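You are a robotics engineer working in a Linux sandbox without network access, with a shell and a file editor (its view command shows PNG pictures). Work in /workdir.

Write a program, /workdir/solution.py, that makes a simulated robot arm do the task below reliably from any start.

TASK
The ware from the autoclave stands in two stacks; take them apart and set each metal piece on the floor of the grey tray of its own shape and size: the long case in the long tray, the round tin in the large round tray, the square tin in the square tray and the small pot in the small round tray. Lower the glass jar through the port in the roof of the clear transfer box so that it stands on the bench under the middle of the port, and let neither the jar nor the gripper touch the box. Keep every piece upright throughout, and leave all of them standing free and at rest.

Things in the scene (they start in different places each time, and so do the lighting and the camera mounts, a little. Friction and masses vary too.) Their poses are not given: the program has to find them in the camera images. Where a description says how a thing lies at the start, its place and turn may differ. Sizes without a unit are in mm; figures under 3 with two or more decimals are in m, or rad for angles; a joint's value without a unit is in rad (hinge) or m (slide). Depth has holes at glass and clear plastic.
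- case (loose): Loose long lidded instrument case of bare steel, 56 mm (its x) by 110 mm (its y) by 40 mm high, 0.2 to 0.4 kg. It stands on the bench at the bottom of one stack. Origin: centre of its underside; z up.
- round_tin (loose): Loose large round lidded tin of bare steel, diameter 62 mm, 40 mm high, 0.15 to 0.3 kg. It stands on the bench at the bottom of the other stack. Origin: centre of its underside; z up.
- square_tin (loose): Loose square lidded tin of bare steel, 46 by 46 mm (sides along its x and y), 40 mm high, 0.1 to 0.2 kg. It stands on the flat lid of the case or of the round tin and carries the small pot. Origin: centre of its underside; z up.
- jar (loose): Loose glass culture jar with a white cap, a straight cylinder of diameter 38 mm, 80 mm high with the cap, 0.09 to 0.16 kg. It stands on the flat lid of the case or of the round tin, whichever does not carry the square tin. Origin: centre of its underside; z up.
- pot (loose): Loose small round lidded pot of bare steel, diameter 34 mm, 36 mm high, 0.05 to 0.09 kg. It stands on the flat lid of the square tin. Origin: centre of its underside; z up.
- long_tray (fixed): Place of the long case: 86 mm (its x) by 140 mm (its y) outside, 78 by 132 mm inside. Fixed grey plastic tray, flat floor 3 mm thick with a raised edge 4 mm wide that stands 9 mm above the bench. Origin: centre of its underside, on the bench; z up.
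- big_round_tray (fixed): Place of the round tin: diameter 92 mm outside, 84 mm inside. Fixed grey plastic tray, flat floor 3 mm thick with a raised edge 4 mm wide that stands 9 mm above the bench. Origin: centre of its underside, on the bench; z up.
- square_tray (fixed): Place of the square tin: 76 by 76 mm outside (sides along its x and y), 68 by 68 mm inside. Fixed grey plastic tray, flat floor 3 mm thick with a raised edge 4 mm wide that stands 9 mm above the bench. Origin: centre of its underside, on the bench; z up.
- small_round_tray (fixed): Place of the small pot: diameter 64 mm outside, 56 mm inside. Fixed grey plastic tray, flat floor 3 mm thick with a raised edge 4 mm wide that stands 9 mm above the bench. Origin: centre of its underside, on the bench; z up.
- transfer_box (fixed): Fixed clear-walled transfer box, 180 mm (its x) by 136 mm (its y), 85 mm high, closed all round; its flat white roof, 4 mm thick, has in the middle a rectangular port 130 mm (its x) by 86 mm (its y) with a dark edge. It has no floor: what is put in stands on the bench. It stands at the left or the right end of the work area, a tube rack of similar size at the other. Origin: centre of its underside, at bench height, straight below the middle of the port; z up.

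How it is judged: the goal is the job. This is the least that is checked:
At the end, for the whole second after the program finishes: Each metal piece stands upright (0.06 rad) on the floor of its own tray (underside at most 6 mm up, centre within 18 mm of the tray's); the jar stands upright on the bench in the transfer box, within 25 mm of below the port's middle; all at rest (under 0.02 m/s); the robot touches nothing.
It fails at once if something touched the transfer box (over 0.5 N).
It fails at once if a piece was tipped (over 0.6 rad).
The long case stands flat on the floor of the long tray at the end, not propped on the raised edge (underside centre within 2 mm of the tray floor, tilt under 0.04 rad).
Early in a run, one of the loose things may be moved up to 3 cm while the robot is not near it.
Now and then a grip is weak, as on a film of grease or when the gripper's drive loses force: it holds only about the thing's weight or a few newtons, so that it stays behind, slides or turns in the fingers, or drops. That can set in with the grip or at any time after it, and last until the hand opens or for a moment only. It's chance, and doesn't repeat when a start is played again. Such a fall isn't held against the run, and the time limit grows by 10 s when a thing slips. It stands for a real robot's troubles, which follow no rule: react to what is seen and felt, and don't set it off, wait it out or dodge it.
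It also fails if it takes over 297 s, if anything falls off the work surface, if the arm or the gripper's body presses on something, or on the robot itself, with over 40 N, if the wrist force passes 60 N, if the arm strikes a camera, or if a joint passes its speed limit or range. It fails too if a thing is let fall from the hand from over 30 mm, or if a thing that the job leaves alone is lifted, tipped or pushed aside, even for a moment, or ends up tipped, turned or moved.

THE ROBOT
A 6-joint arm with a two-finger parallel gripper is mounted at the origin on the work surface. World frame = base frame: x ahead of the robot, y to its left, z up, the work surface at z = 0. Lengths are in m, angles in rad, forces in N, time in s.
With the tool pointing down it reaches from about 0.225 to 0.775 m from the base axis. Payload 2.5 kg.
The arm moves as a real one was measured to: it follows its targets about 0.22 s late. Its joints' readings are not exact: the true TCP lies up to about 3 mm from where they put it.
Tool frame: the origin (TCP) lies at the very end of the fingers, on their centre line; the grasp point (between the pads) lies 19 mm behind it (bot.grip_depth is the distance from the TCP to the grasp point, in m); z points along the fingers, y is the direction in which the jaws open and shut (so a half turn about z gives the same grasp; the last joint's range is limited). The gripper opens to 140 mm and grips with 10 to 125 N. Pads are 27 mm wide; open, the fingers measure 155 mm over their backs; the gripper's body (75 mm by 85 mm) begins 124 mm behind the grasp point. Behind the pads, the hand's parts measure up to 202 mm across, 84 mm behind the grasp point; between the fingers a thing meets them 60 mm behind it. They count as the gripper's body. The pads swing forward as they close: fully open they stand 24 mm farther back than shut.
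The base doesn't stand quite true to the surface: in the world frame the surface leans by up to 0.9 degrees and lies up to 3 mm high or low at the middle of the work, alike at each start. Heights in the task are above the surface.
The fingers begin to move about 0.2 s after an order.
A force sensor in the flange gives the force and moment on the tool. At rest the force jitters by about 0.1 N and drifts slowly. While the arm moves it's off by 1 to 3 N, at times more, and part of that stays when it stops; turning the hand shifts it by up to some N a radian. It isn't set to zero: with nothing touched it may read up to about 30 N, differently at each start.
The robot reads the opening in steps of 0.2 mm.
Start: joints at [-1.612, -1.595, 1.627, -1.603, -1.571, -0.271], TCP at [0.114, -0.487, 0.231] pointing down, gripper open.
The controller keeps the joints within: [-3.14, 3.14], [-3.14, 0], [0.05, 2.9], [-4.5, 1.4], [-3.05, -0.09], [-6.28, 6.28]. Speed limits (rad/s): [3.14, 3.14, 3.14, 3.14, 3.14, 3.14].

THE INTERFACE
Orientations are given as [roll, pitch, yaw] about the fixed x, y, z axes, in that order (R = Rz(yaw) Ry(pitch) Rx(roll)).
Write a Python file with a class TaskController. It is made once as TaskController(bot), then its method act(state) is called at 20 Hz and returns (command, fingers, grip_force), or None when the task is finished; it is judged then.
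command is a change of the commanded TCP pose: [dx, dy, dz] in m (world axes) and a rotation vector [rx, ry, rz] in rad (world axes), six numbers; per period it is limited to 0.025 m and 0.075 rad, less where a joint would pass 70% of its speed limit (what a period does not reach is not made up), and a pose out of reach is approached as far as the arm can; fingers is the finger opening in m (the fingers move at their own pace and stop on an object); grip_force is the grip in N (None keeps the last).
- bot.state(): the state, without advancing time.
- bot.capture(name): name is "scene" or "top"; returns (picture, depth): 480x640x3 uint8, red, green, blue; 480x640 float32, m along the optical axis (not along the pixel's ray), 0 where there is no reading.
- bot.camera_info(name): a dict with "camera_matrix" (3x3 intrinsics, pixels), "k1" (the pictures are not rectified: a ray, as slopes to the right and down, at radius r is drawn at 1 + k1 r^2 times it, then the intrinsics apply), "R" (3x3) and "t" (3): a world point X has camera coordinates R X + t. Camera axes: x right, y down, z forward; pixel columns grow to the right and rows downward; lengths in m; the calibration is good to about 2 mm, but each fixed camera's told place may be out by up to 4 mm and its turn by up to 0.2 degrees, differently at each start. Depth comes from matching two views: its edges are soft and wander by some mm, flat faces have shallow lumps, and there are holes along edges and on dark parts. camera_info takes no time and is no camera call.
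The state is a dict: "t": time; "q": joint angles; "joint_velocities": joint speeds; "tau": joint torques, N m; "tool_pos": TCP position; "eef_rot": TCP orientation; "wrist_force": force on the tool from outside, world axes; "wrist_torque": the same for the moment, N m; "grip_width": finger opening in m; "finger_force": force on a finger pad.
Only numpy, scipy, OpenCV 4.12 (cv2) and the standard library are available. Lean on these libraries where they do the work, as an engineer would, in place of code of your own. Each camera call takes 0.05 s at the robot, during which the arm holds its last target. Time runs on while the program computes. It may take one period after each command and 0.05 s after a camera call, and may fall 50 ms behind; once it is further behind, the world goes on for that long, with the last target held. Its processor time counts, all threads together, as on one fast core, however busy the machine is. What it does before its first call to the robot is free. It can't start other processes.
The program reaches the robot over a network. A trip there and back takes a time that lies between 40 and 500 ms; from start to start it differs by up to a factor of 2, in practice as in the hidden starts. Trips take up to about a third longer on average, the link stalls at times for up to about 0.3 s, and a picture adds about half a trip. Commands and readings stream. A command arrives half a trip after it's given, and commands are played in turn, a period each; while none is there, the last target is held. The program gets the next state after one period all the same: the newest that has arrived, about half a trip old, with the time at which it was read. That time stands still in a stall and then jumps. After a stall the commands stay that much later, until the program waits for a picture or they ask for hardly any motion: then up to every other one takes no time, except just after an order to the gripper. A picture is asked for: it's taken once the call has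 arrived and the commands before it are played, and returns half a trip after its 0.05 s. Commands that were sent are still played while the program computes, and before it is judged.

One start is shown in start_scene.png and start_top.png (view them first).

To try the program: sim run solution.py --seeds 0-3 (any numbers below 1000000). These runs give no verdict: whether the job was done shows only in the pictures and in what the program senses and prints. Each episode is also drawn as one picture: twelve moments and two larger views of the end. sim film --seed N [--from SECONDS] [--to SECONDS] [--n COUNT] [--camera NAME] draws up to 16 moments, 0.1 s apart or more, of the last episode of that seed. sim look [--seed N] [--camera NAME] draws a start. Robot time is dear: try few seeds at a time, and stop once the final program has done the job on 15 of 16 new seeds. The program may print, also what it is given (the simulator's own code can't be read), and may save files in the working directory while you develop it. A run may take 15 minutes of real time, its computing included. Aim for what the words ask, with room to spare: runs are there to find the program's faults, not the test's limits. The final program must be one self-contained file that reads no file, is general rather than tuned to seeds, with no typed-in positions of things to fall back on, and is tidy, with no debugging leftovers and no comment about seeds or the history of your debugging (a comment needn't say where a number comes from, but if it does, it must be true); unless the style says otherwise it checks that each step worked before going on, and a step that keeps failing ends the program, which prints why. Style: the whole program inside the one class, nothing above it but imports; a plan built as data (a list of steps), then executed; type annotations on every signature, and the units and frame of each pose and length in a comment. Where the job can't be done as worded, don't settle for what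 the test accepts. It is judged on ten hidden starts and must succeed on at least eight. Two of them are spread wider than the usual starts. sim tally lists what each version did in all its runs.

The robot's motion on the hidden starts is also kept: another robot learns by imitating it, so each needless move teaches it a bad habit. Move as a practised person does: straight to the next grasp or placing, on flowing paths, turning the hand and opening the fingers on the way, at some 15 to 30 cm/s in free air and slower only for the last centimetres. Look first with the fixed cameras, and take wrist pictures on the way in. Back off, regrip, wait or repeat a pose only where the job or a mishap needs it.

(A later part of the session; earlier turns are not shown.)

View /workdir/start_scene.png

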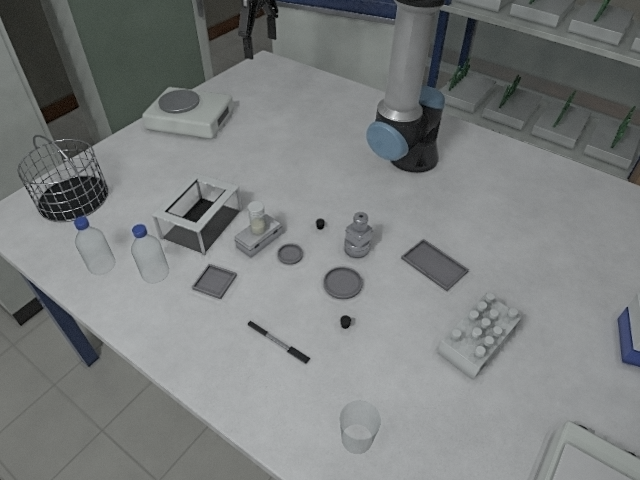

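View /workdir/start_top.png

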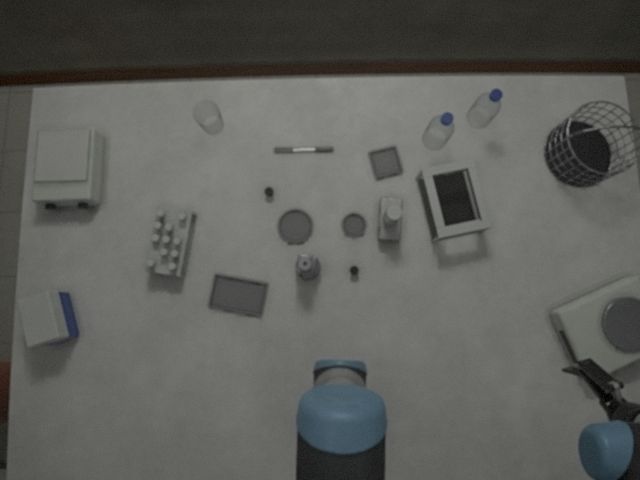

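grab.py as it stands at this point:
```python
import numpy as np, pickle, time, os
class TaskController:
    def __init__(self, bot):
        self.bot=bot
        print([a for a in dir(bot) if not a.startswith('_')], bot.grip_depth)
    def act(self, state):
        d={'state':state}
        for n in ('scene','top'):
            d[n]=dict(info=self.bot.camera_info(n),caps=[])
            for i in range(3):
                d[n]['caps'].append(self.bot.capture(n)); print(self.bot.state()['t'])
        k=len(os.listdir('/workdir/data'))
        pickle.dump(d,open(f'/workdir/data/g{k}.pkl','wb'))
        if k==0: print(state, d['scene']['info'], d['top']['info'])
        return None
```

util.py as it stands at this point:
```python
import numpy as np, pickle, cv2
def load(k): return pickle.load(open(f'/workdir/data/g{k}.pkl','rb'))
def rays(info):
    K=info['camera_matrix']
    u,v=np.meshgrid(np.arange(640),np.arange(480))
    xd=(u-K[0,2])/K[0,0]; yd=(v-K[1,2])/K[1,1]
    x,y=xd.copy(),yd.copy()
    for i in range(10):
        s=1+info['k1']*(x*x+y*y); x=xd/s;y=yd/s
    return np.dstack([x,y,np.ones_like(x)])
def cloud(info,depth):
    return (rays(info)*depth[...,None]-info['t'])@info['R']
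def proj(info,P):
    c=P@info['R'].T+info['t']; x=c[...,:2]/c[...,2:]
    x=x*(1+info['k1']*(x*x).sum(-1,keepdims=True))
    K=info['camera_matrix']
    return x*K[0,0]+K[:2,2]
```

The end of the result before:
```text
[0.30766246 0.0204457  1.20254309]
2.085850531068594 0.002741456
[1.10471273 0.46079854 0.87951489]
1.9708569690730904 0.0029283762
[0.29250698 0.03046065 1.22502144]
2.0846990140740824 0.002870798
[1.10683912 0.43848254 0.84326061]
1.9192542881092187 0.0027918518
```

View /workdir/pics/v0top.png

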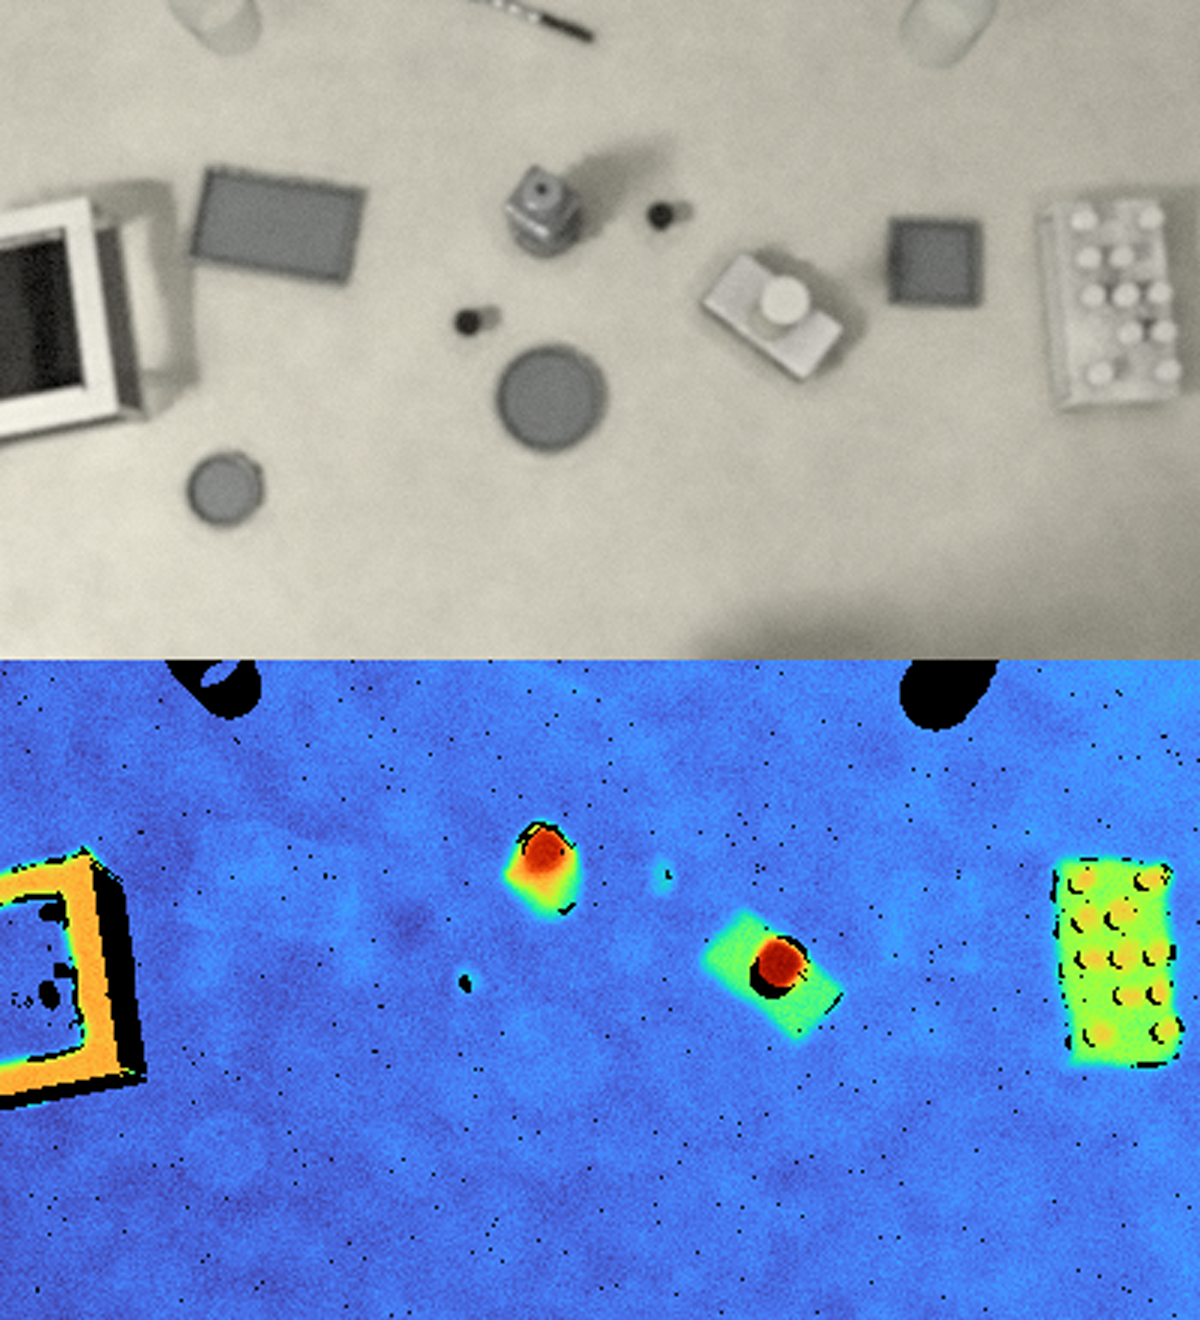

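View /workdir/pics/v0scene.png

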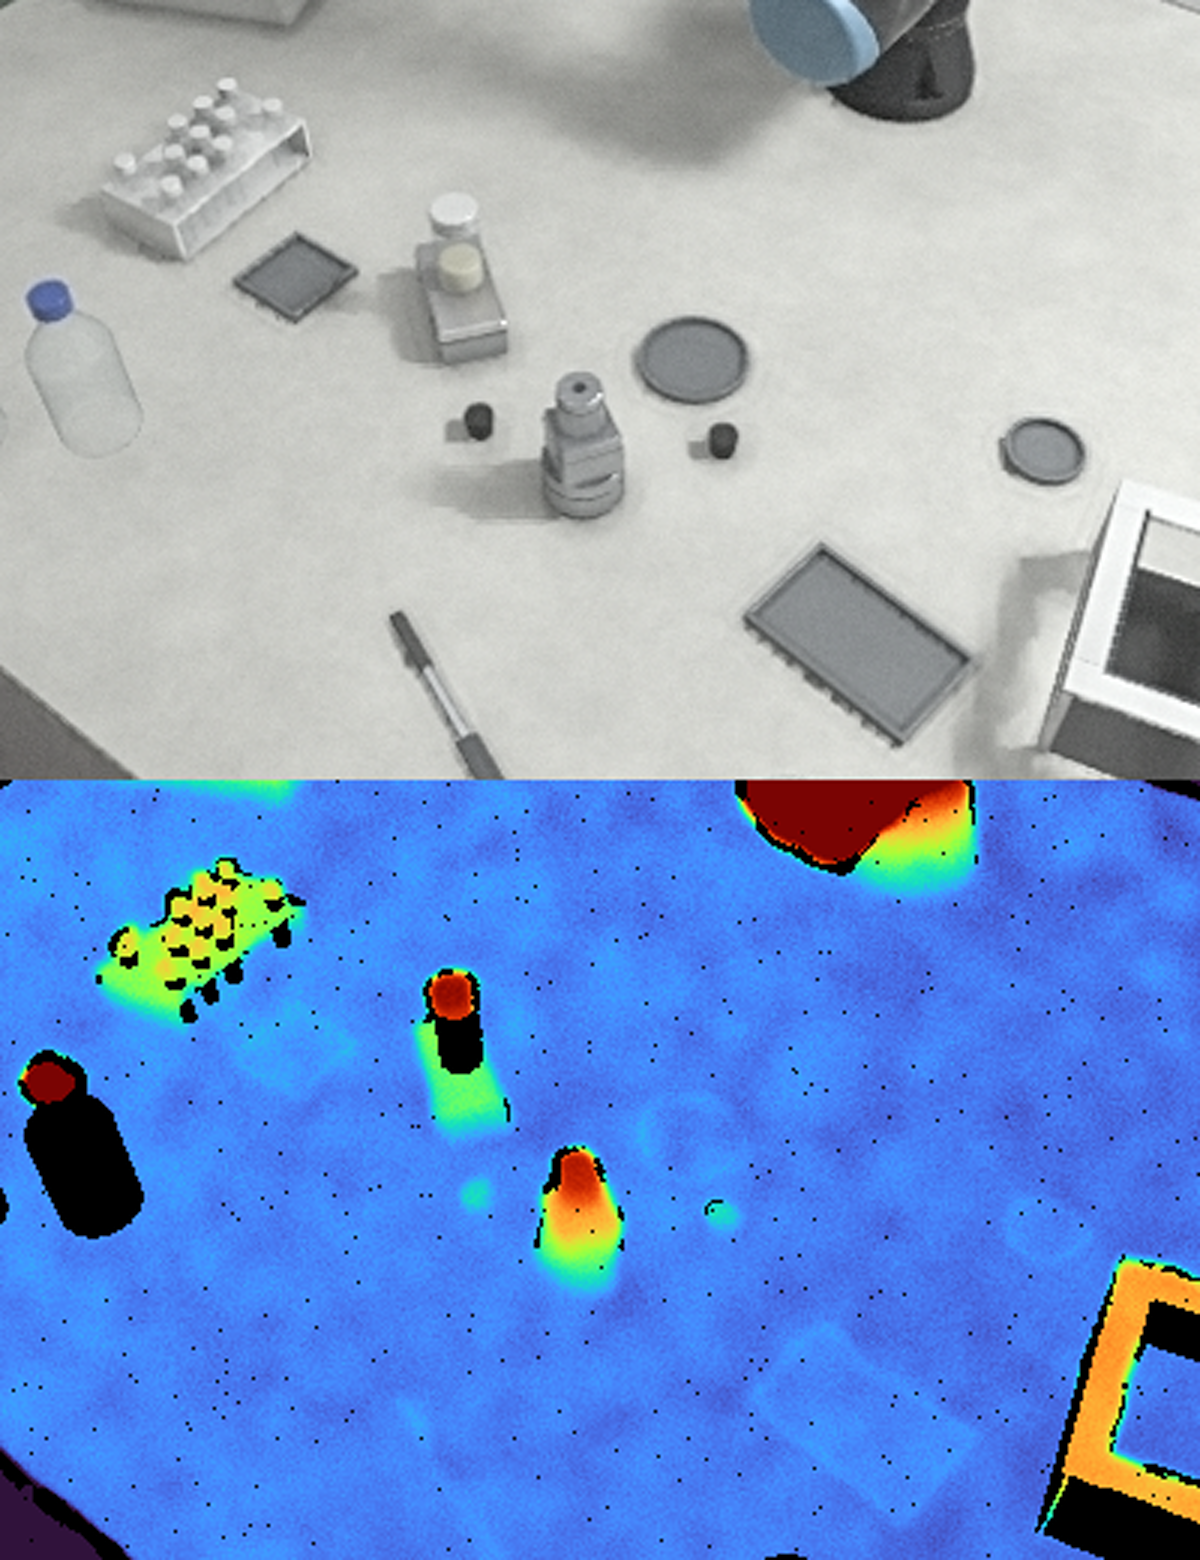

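```bash
cd /workdir; sed -i 's/range(3)/range(1)/; s/; print(self.bot.state()\[.t.\])//' grab.py; sim run grab.py --seeds 2-19 | grep -c ran; ls data; cat > v2.py <<'E'
from util import *
import sys
def ortho(info,im,z,res=0.001,x0=0.15,x1=0.85,y0=-0.55,y1=0.55):
    X,Y=np.meshgrid(np.arange(x1,x0,-res),np.arange(y1,y0,-res),indexing='ij')
    uv=proj(info,np.dstack([X,Y,np.full_like(X,z)])).astype(np.float32)
    return cv2.remap(im,uv[...,0],uv[...,1],cv2.INTER_CUBIC)
if __name__=='__main__':
  for g in range(2):
    t=[]
    for k in range(g*10,g*10+10):
        d=load(k); o=ortho(d['top']['info'],d['top']['caps'][0][0],0,0.0015)[...,::-1].copy()
        cv2.putText(o,str(k),(5,20),0,0.7,(0,0,255),2); t.append(o)
    cv2.imwrite(f'pics/all{g}.png',np.vstack([np.hstack(t[i:i+2]) for i in range(0,10,2)]))
E
python3 v2.py
```

View /workdir/pics/all0.png

View /workdir/pics/all1.png

```text
18
g0.pkl
g1.pkl
g10.pkl
g11.pkl
g12.pkl
g13.pkl
g14.pkl
g15.pkl
g16.pkl
g17.pkl
g18.pkl
g19.pkl
g2.pkl
g3.pkl
g4.pkl
g5.pkl
g6.pkl
g7.pkl
g8.pkl
g9.pkl
```

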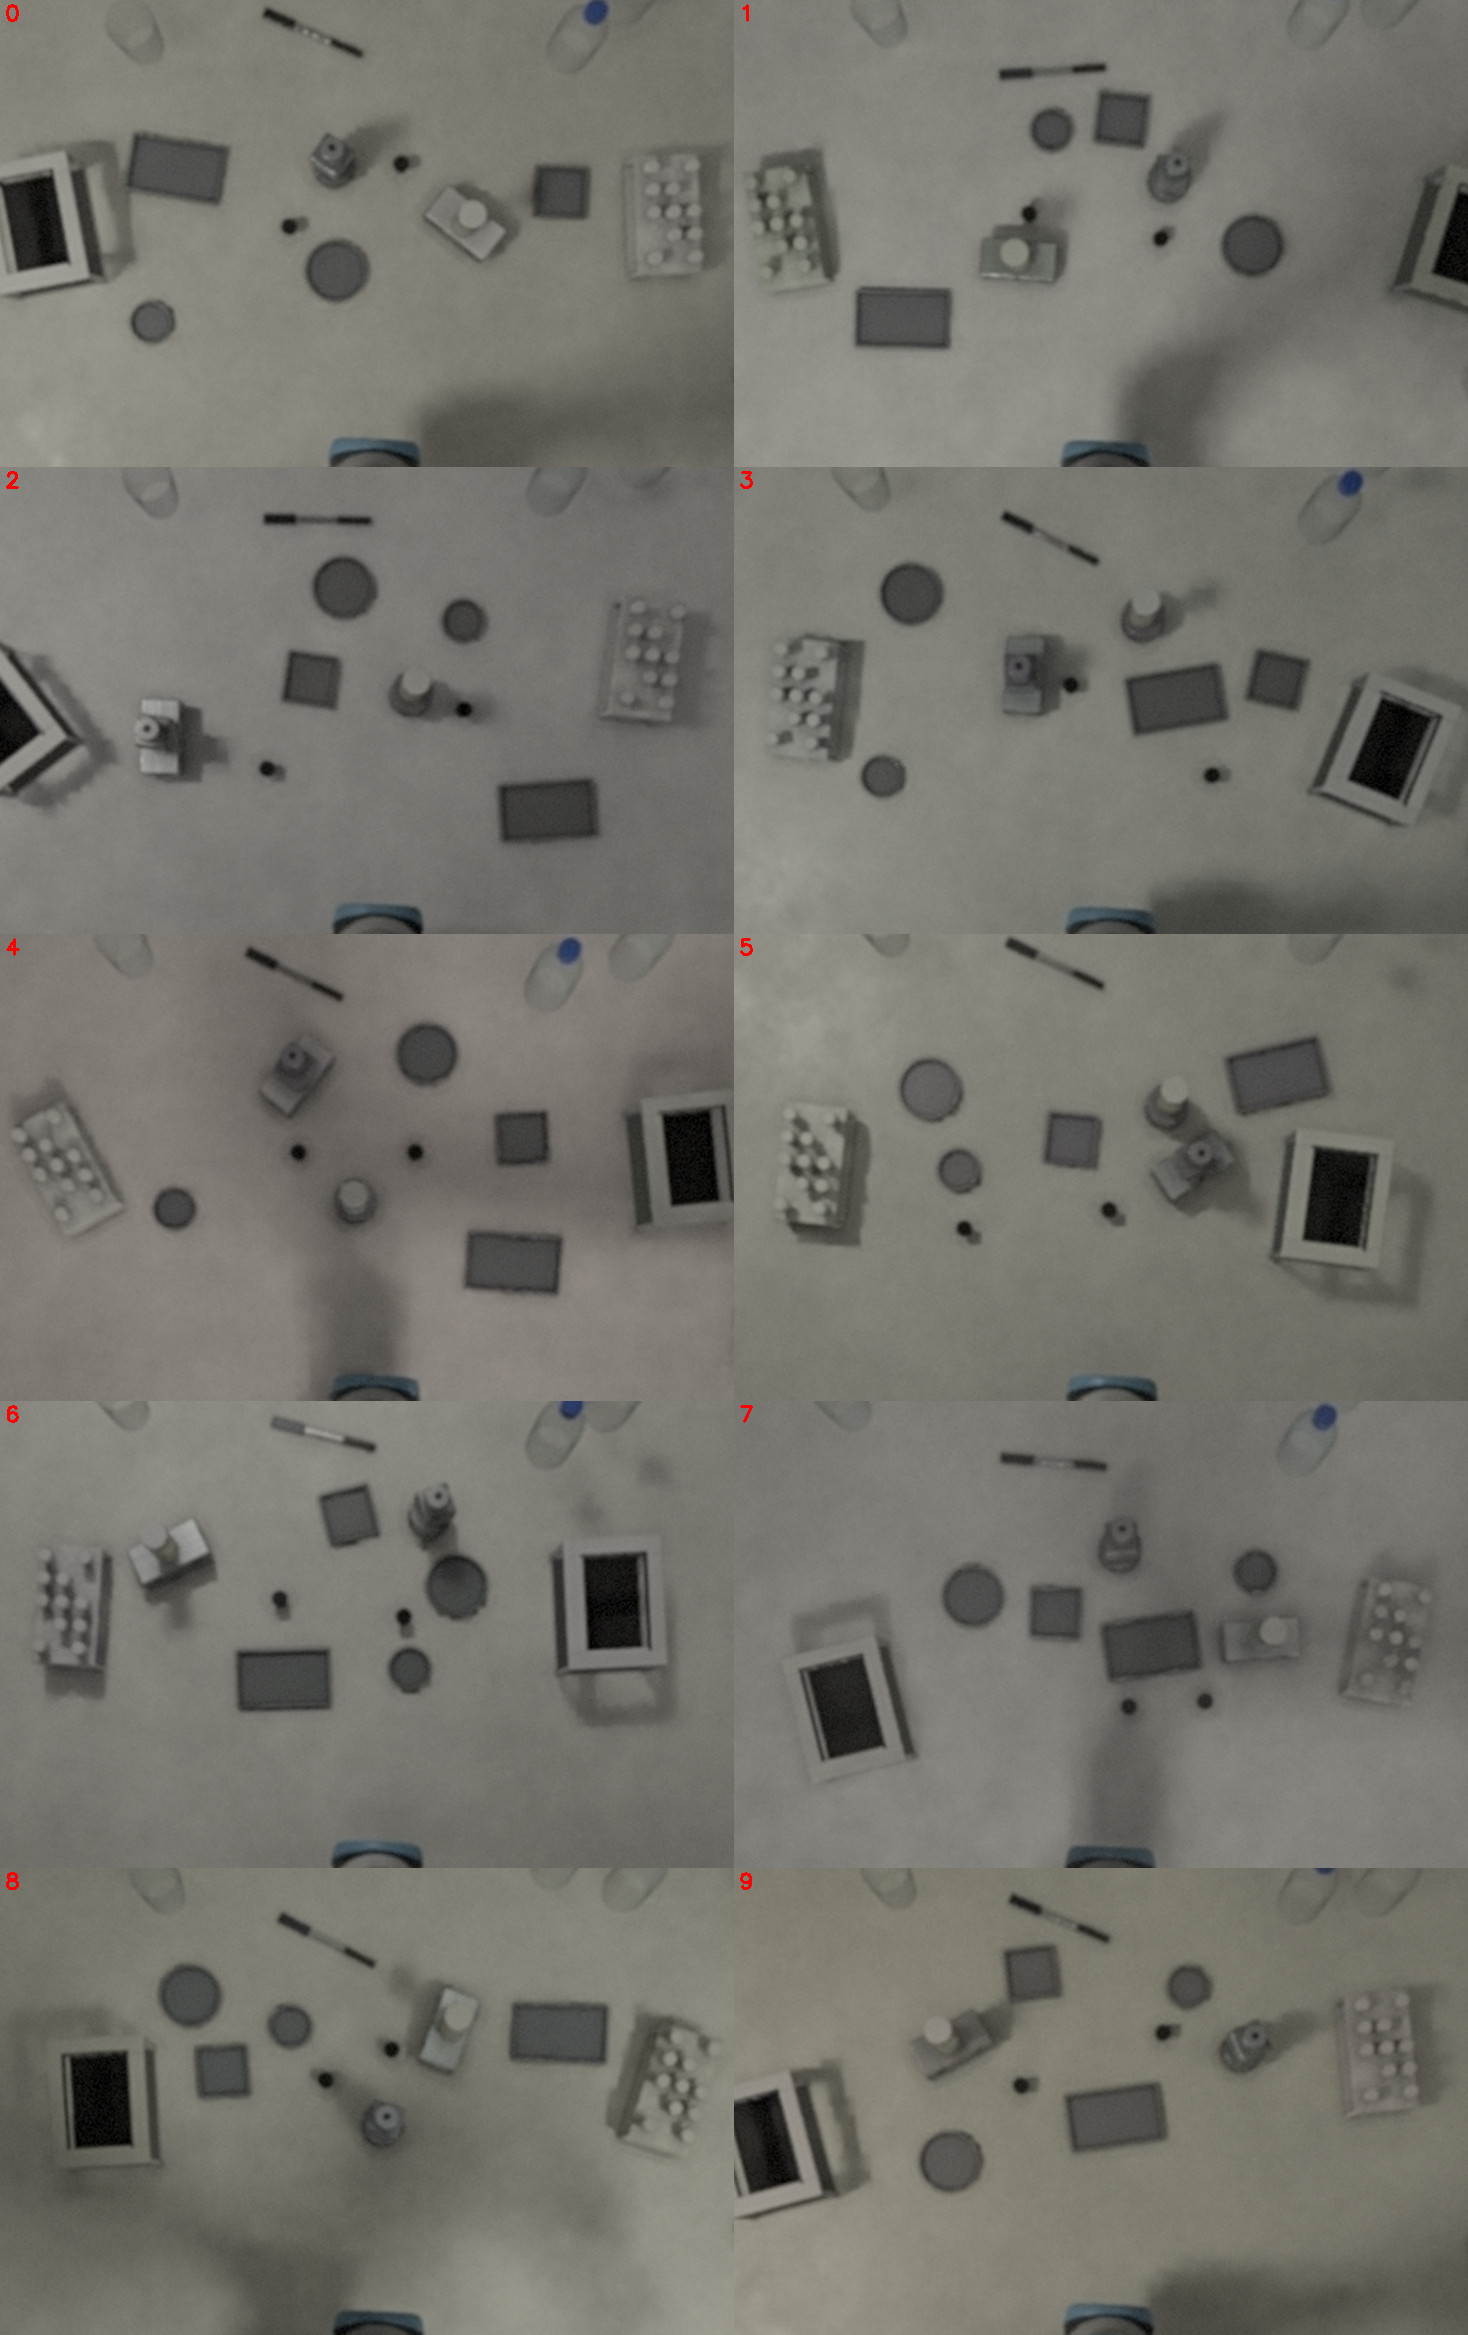

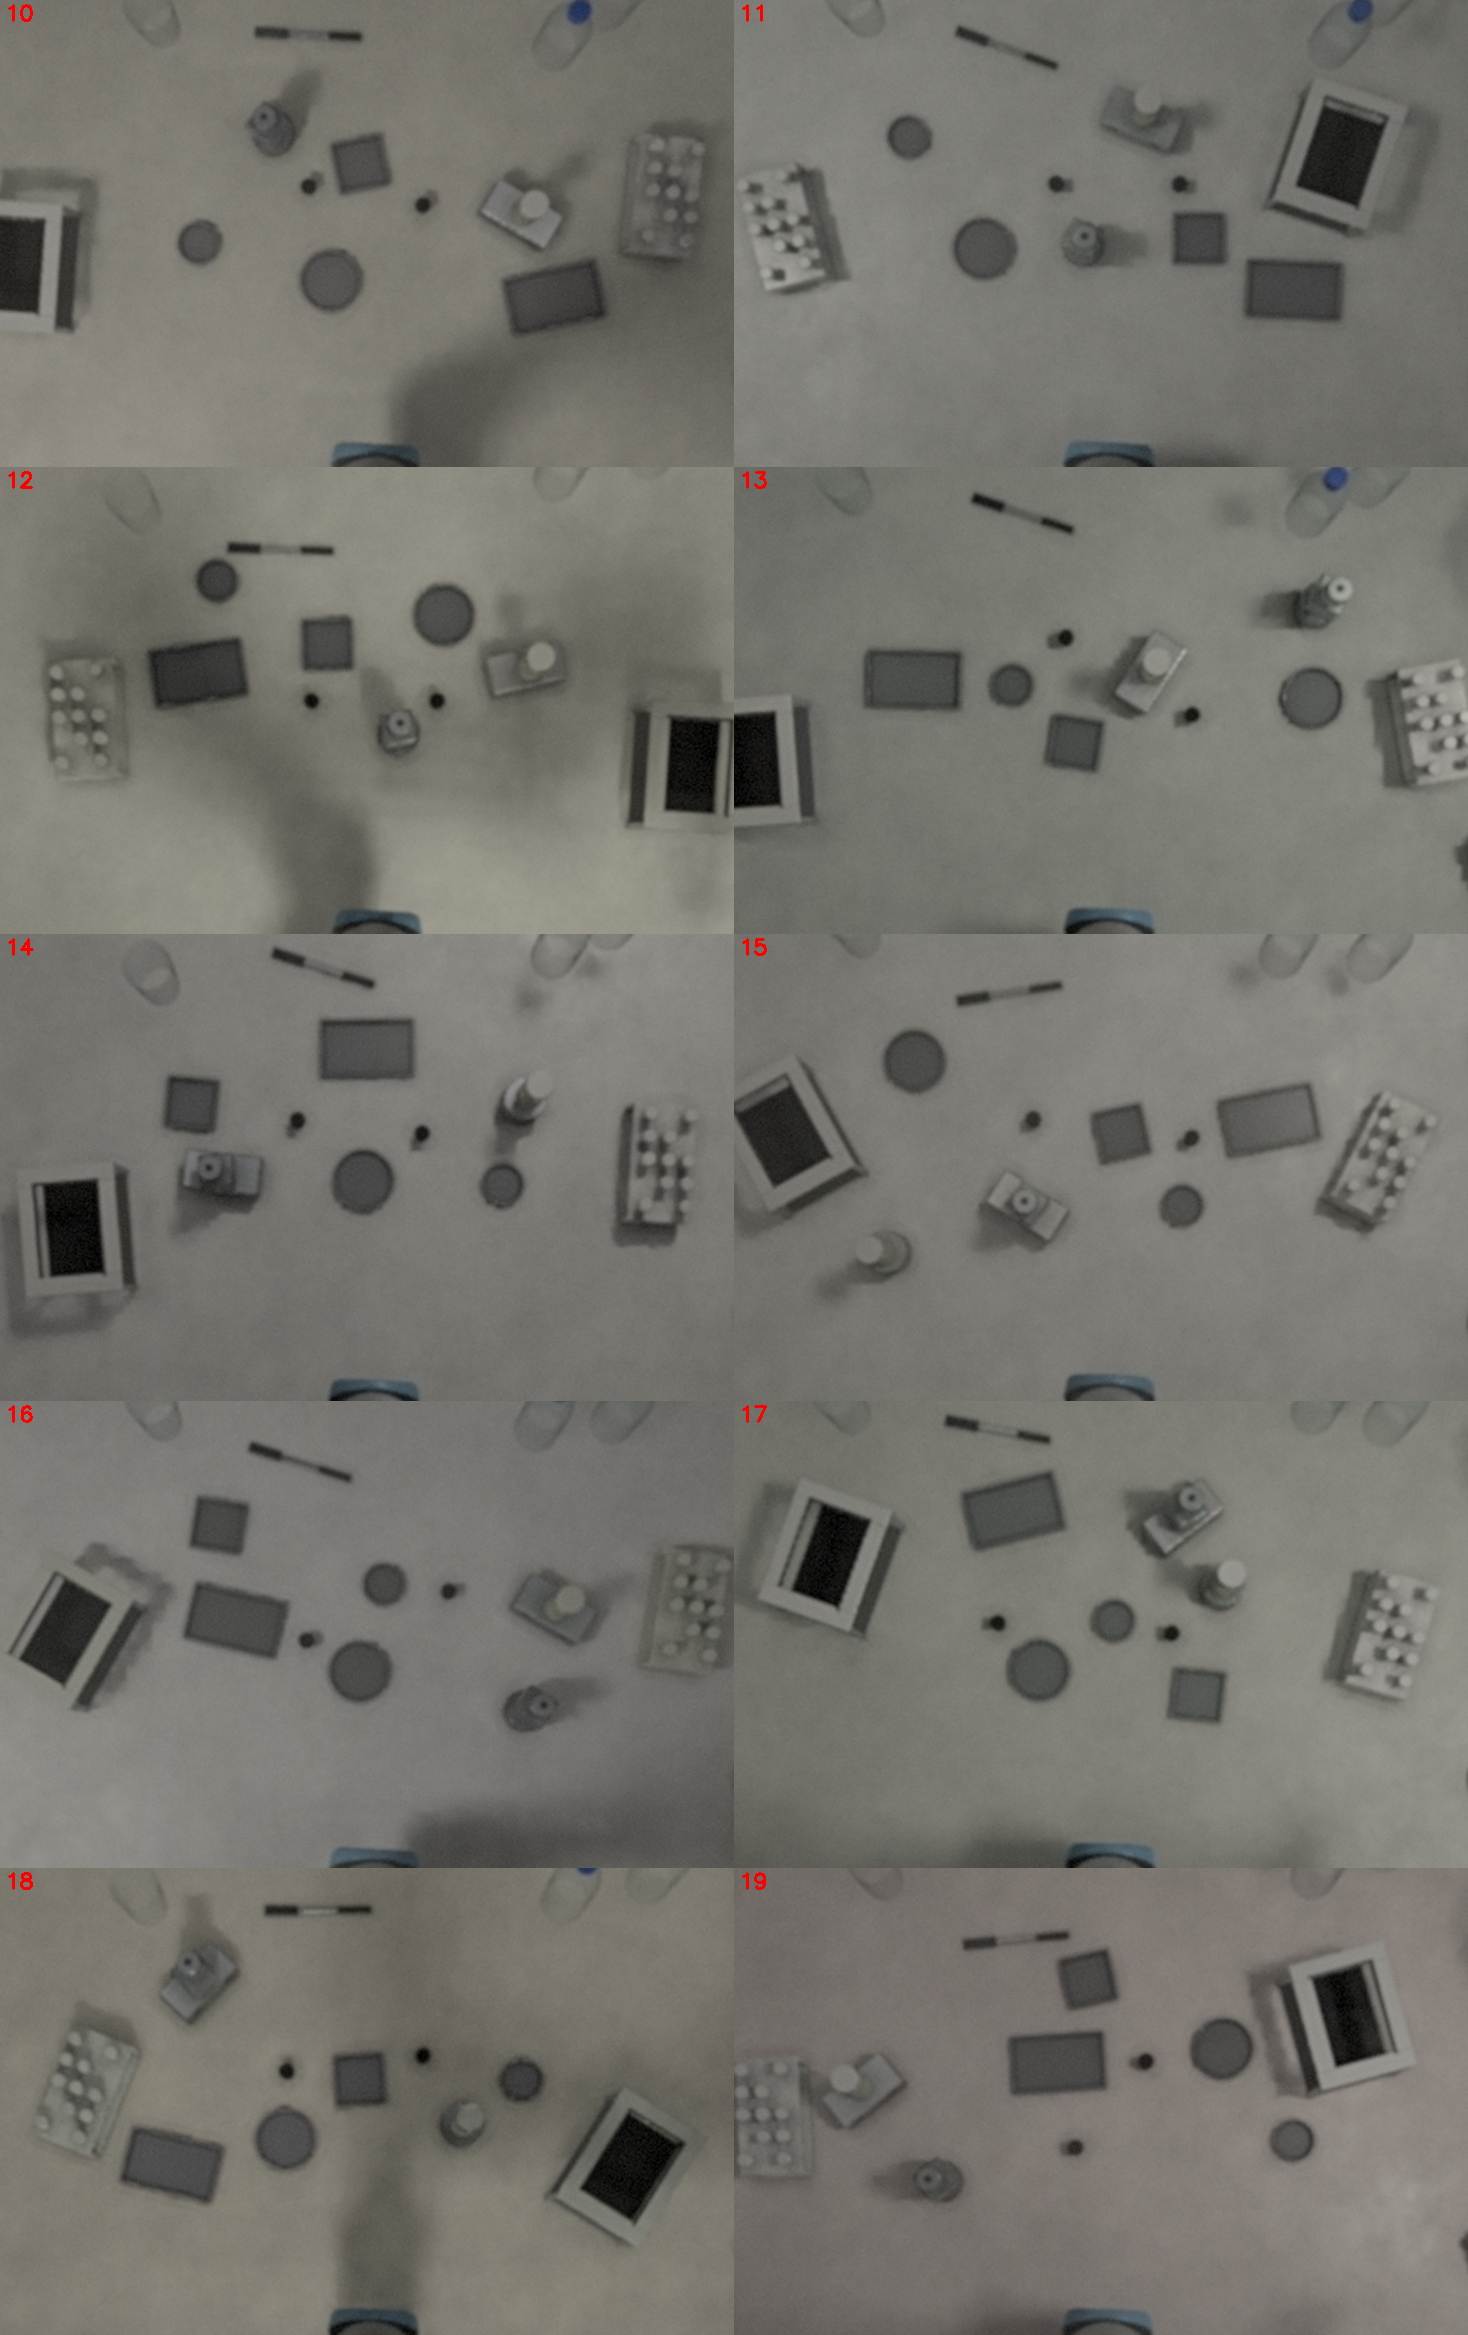

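```bash
cd /workdir; cat > v3.py <<'E'
from util import *
from scipy import ndimage as ni
def plane(info,dep):
    P=cloud(info,dep); m=(dep>0)&(P[...,0]>0.2)&(P[...,0]<0.8)&(abs(P[...,1])<0.6)&(abs(P[...,2])<0.025)
    p=P[m]; A=np.c_[p[:,0]-0.5,p[:,1],np.ones(len(p))]; w=np.ones(len(p),bool)
    for t in (0.01,0.006,0.006,0.006):
        c=np.linalg.lstsq(A[w],p[w,2],rcond=None)[0]; w=abs(A@c-p[:,2])<t
    return c
rows=[];C=[]
for k in range(20):
    d=load(k); c=[plane(d[n]['info'],d[n]['caps'][0][1]) for n in ('top','scene')]
    C.append(np.r_[c[0],c[1]]); print(k,np.round(C[-1]*1000,1))
    if k not in (0,2,4,5,11,16):continue
    info=d['top']['info'];dep=d['top']['caps'][0][1];P=cloud(info,dep)
    m=(dep>0)&(P[...,2]>0.103)&(P[...,2]<0.135)&(P[...,0]>0.25)&(P[...,0]<0.75)&(abs(P[...,1])<0.45)
    l,n=ni.label(m); s=np.bincount(l.ravel());s[0]=0
    row=[]
    for i in np.argsort(-s)[:2]:
        p=P[l==i].mean(0);p[2]=0.06
        col=[]
        for n in ('top','scene'):
            im,de=d[n]['caps'][0];inf=d[n]['info'];u=proj(inf,p).astype(int);sl=np.s_[u[1]-38:u[1]+38,u[0]-38:u[0]+38]
            h=cv2.applyColorMap(np.clip((cloud(inf,de)[...,2]+0.015)/0.15*255,0,255).astype(np.uint8),cv2.COLORMAP_TURBO); h[de==0]=0
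            col.append(np.vstack([np.clip(im[...,::-1][sl]*1.5,0,255).astype(np.uint8),h[sl]]))
        row+=col
    rows.append(cv2.resize(np.hstack(row),None,fx=5,fy=5,interpolation=cv2.INTER_CUBIC))
print(np.mean(C,0)*1000,np.std(C,0)*1000)
cv2.imwrite('pics/a.png',np.vstack(rows[:3]));cv2.imwrite('pics/b.png',np.vstack(rows[3:]))
E
python3 v3.py
```

View /workdir/pics/a.png

View /workdir/pics/b.png

```text
0 [ 5.5 -7.1  6.6  1.4 -6.5  9. ]
1 [ 4.5 -4.9  5.   6.6 -6.5 -3.4]
2 [ 8.  -8.9  6.8  5.3 -5.4 -3.1]
3 [  6.2  -8.1   1.9   2.4 -10.8   4. ]
4 [ 4.7 -9.7  6.2  4.7 -8.6  6. ]
5 [  5.8 -10.9   6.9   5.6 -10.9   2.5]
6 [  8.  -10.    2.6   2.4  -9.    4.9]
7 [  7.  -11.8   5.2   5.8  -9.2   1.9]
8 [  6.3  -8.3   3.9   7.4 -11.8   2. ]
9 [ 6.4 -9.4  2.4  6.3 -6.4 -3. ]
10 [ 5.3 -6.6 -0.5  6.9 -8.3  2. ]
11 [ 8.5 -9.6  2.5  7.3 -9.6  3.4]
12 [ 3.7 -9.6  1.7  3.4 -9.7  6.5]
13 [  7.7  -7.    0.8   8.1 -10.6  -0.6]
14 [ 5.6 -9.8  2.4  6.  -6.2  2.7]
15 [ 4.  -7.5  1.7  6.6 -6.3 -3.3]
16 [ 4.4 -7.  -4.3  7.5 -9.4  0.3]
17 [  6.5 -11.2  -0.2   3.1  -7.6  -4.7]
18 [ 5.4 -6.6 -0.2  5.6 -8.8 -0.2]
19 [ 6.5 -7.5 -3.5  2.7 -9.6  0.7]
[ 6.00353182 -8.57440995  2.39587033  5.24322811 -8.55368812  1.3810122 ] [1.34983475 1.76008952 3.11405234 1.9458363  1.79977149 3.61163758]
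```

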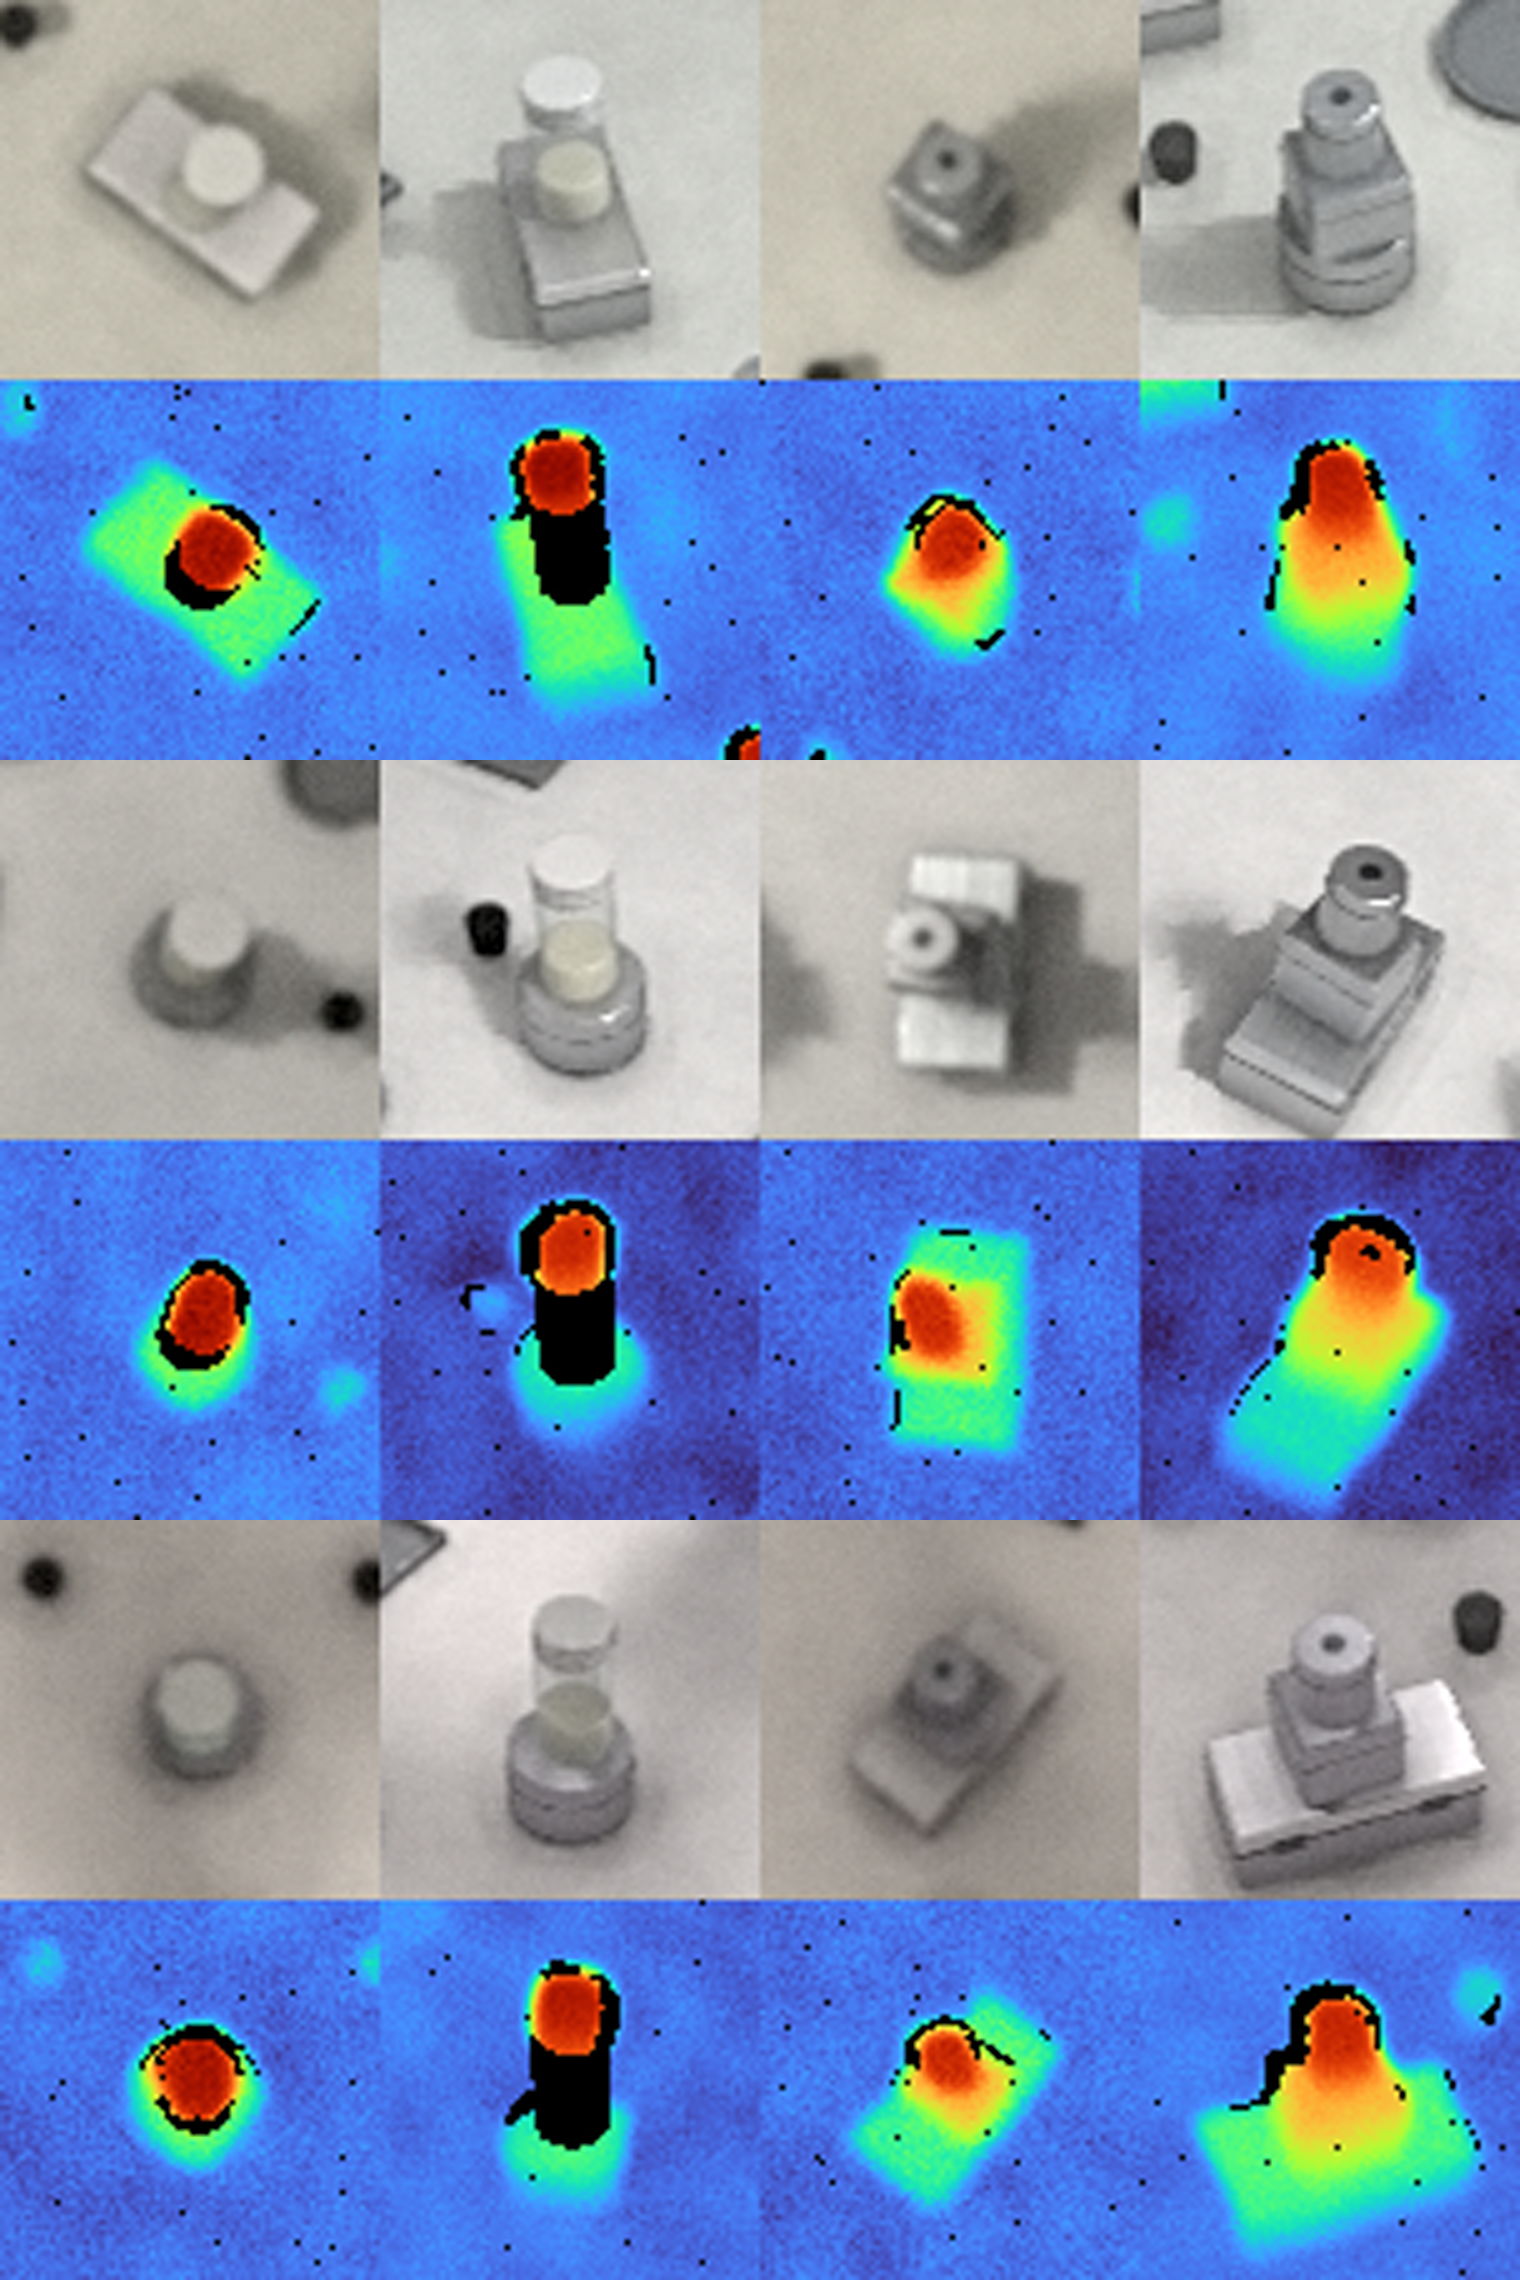

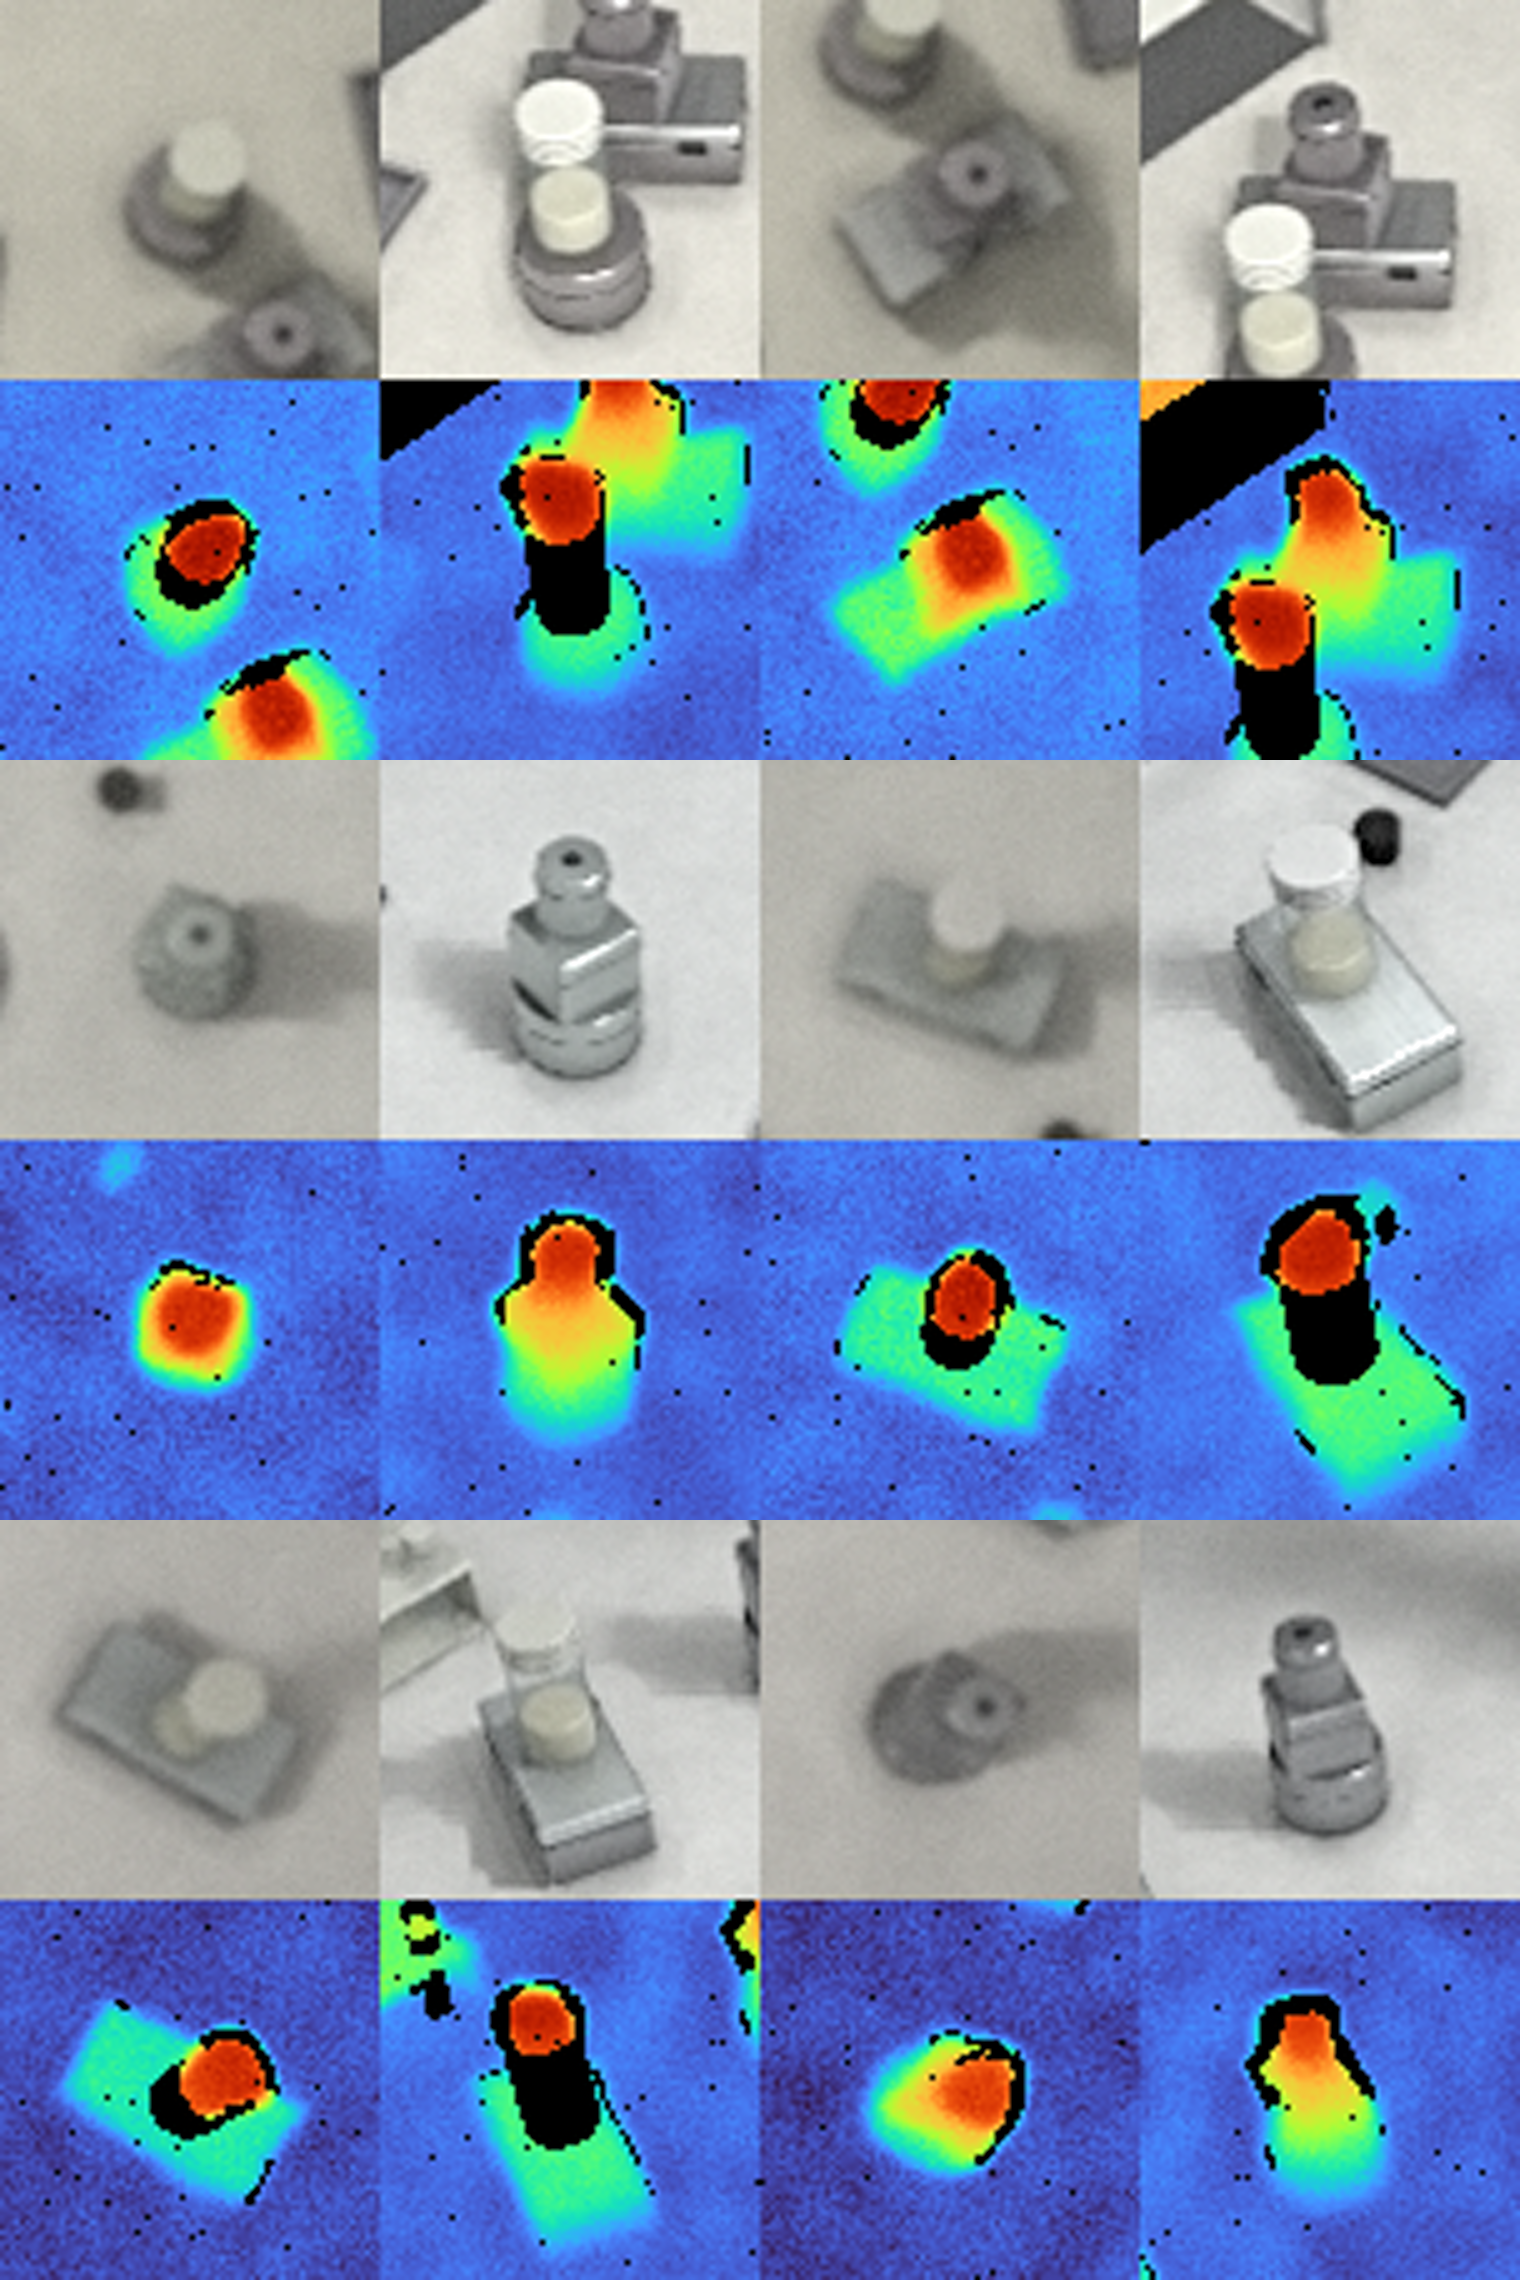

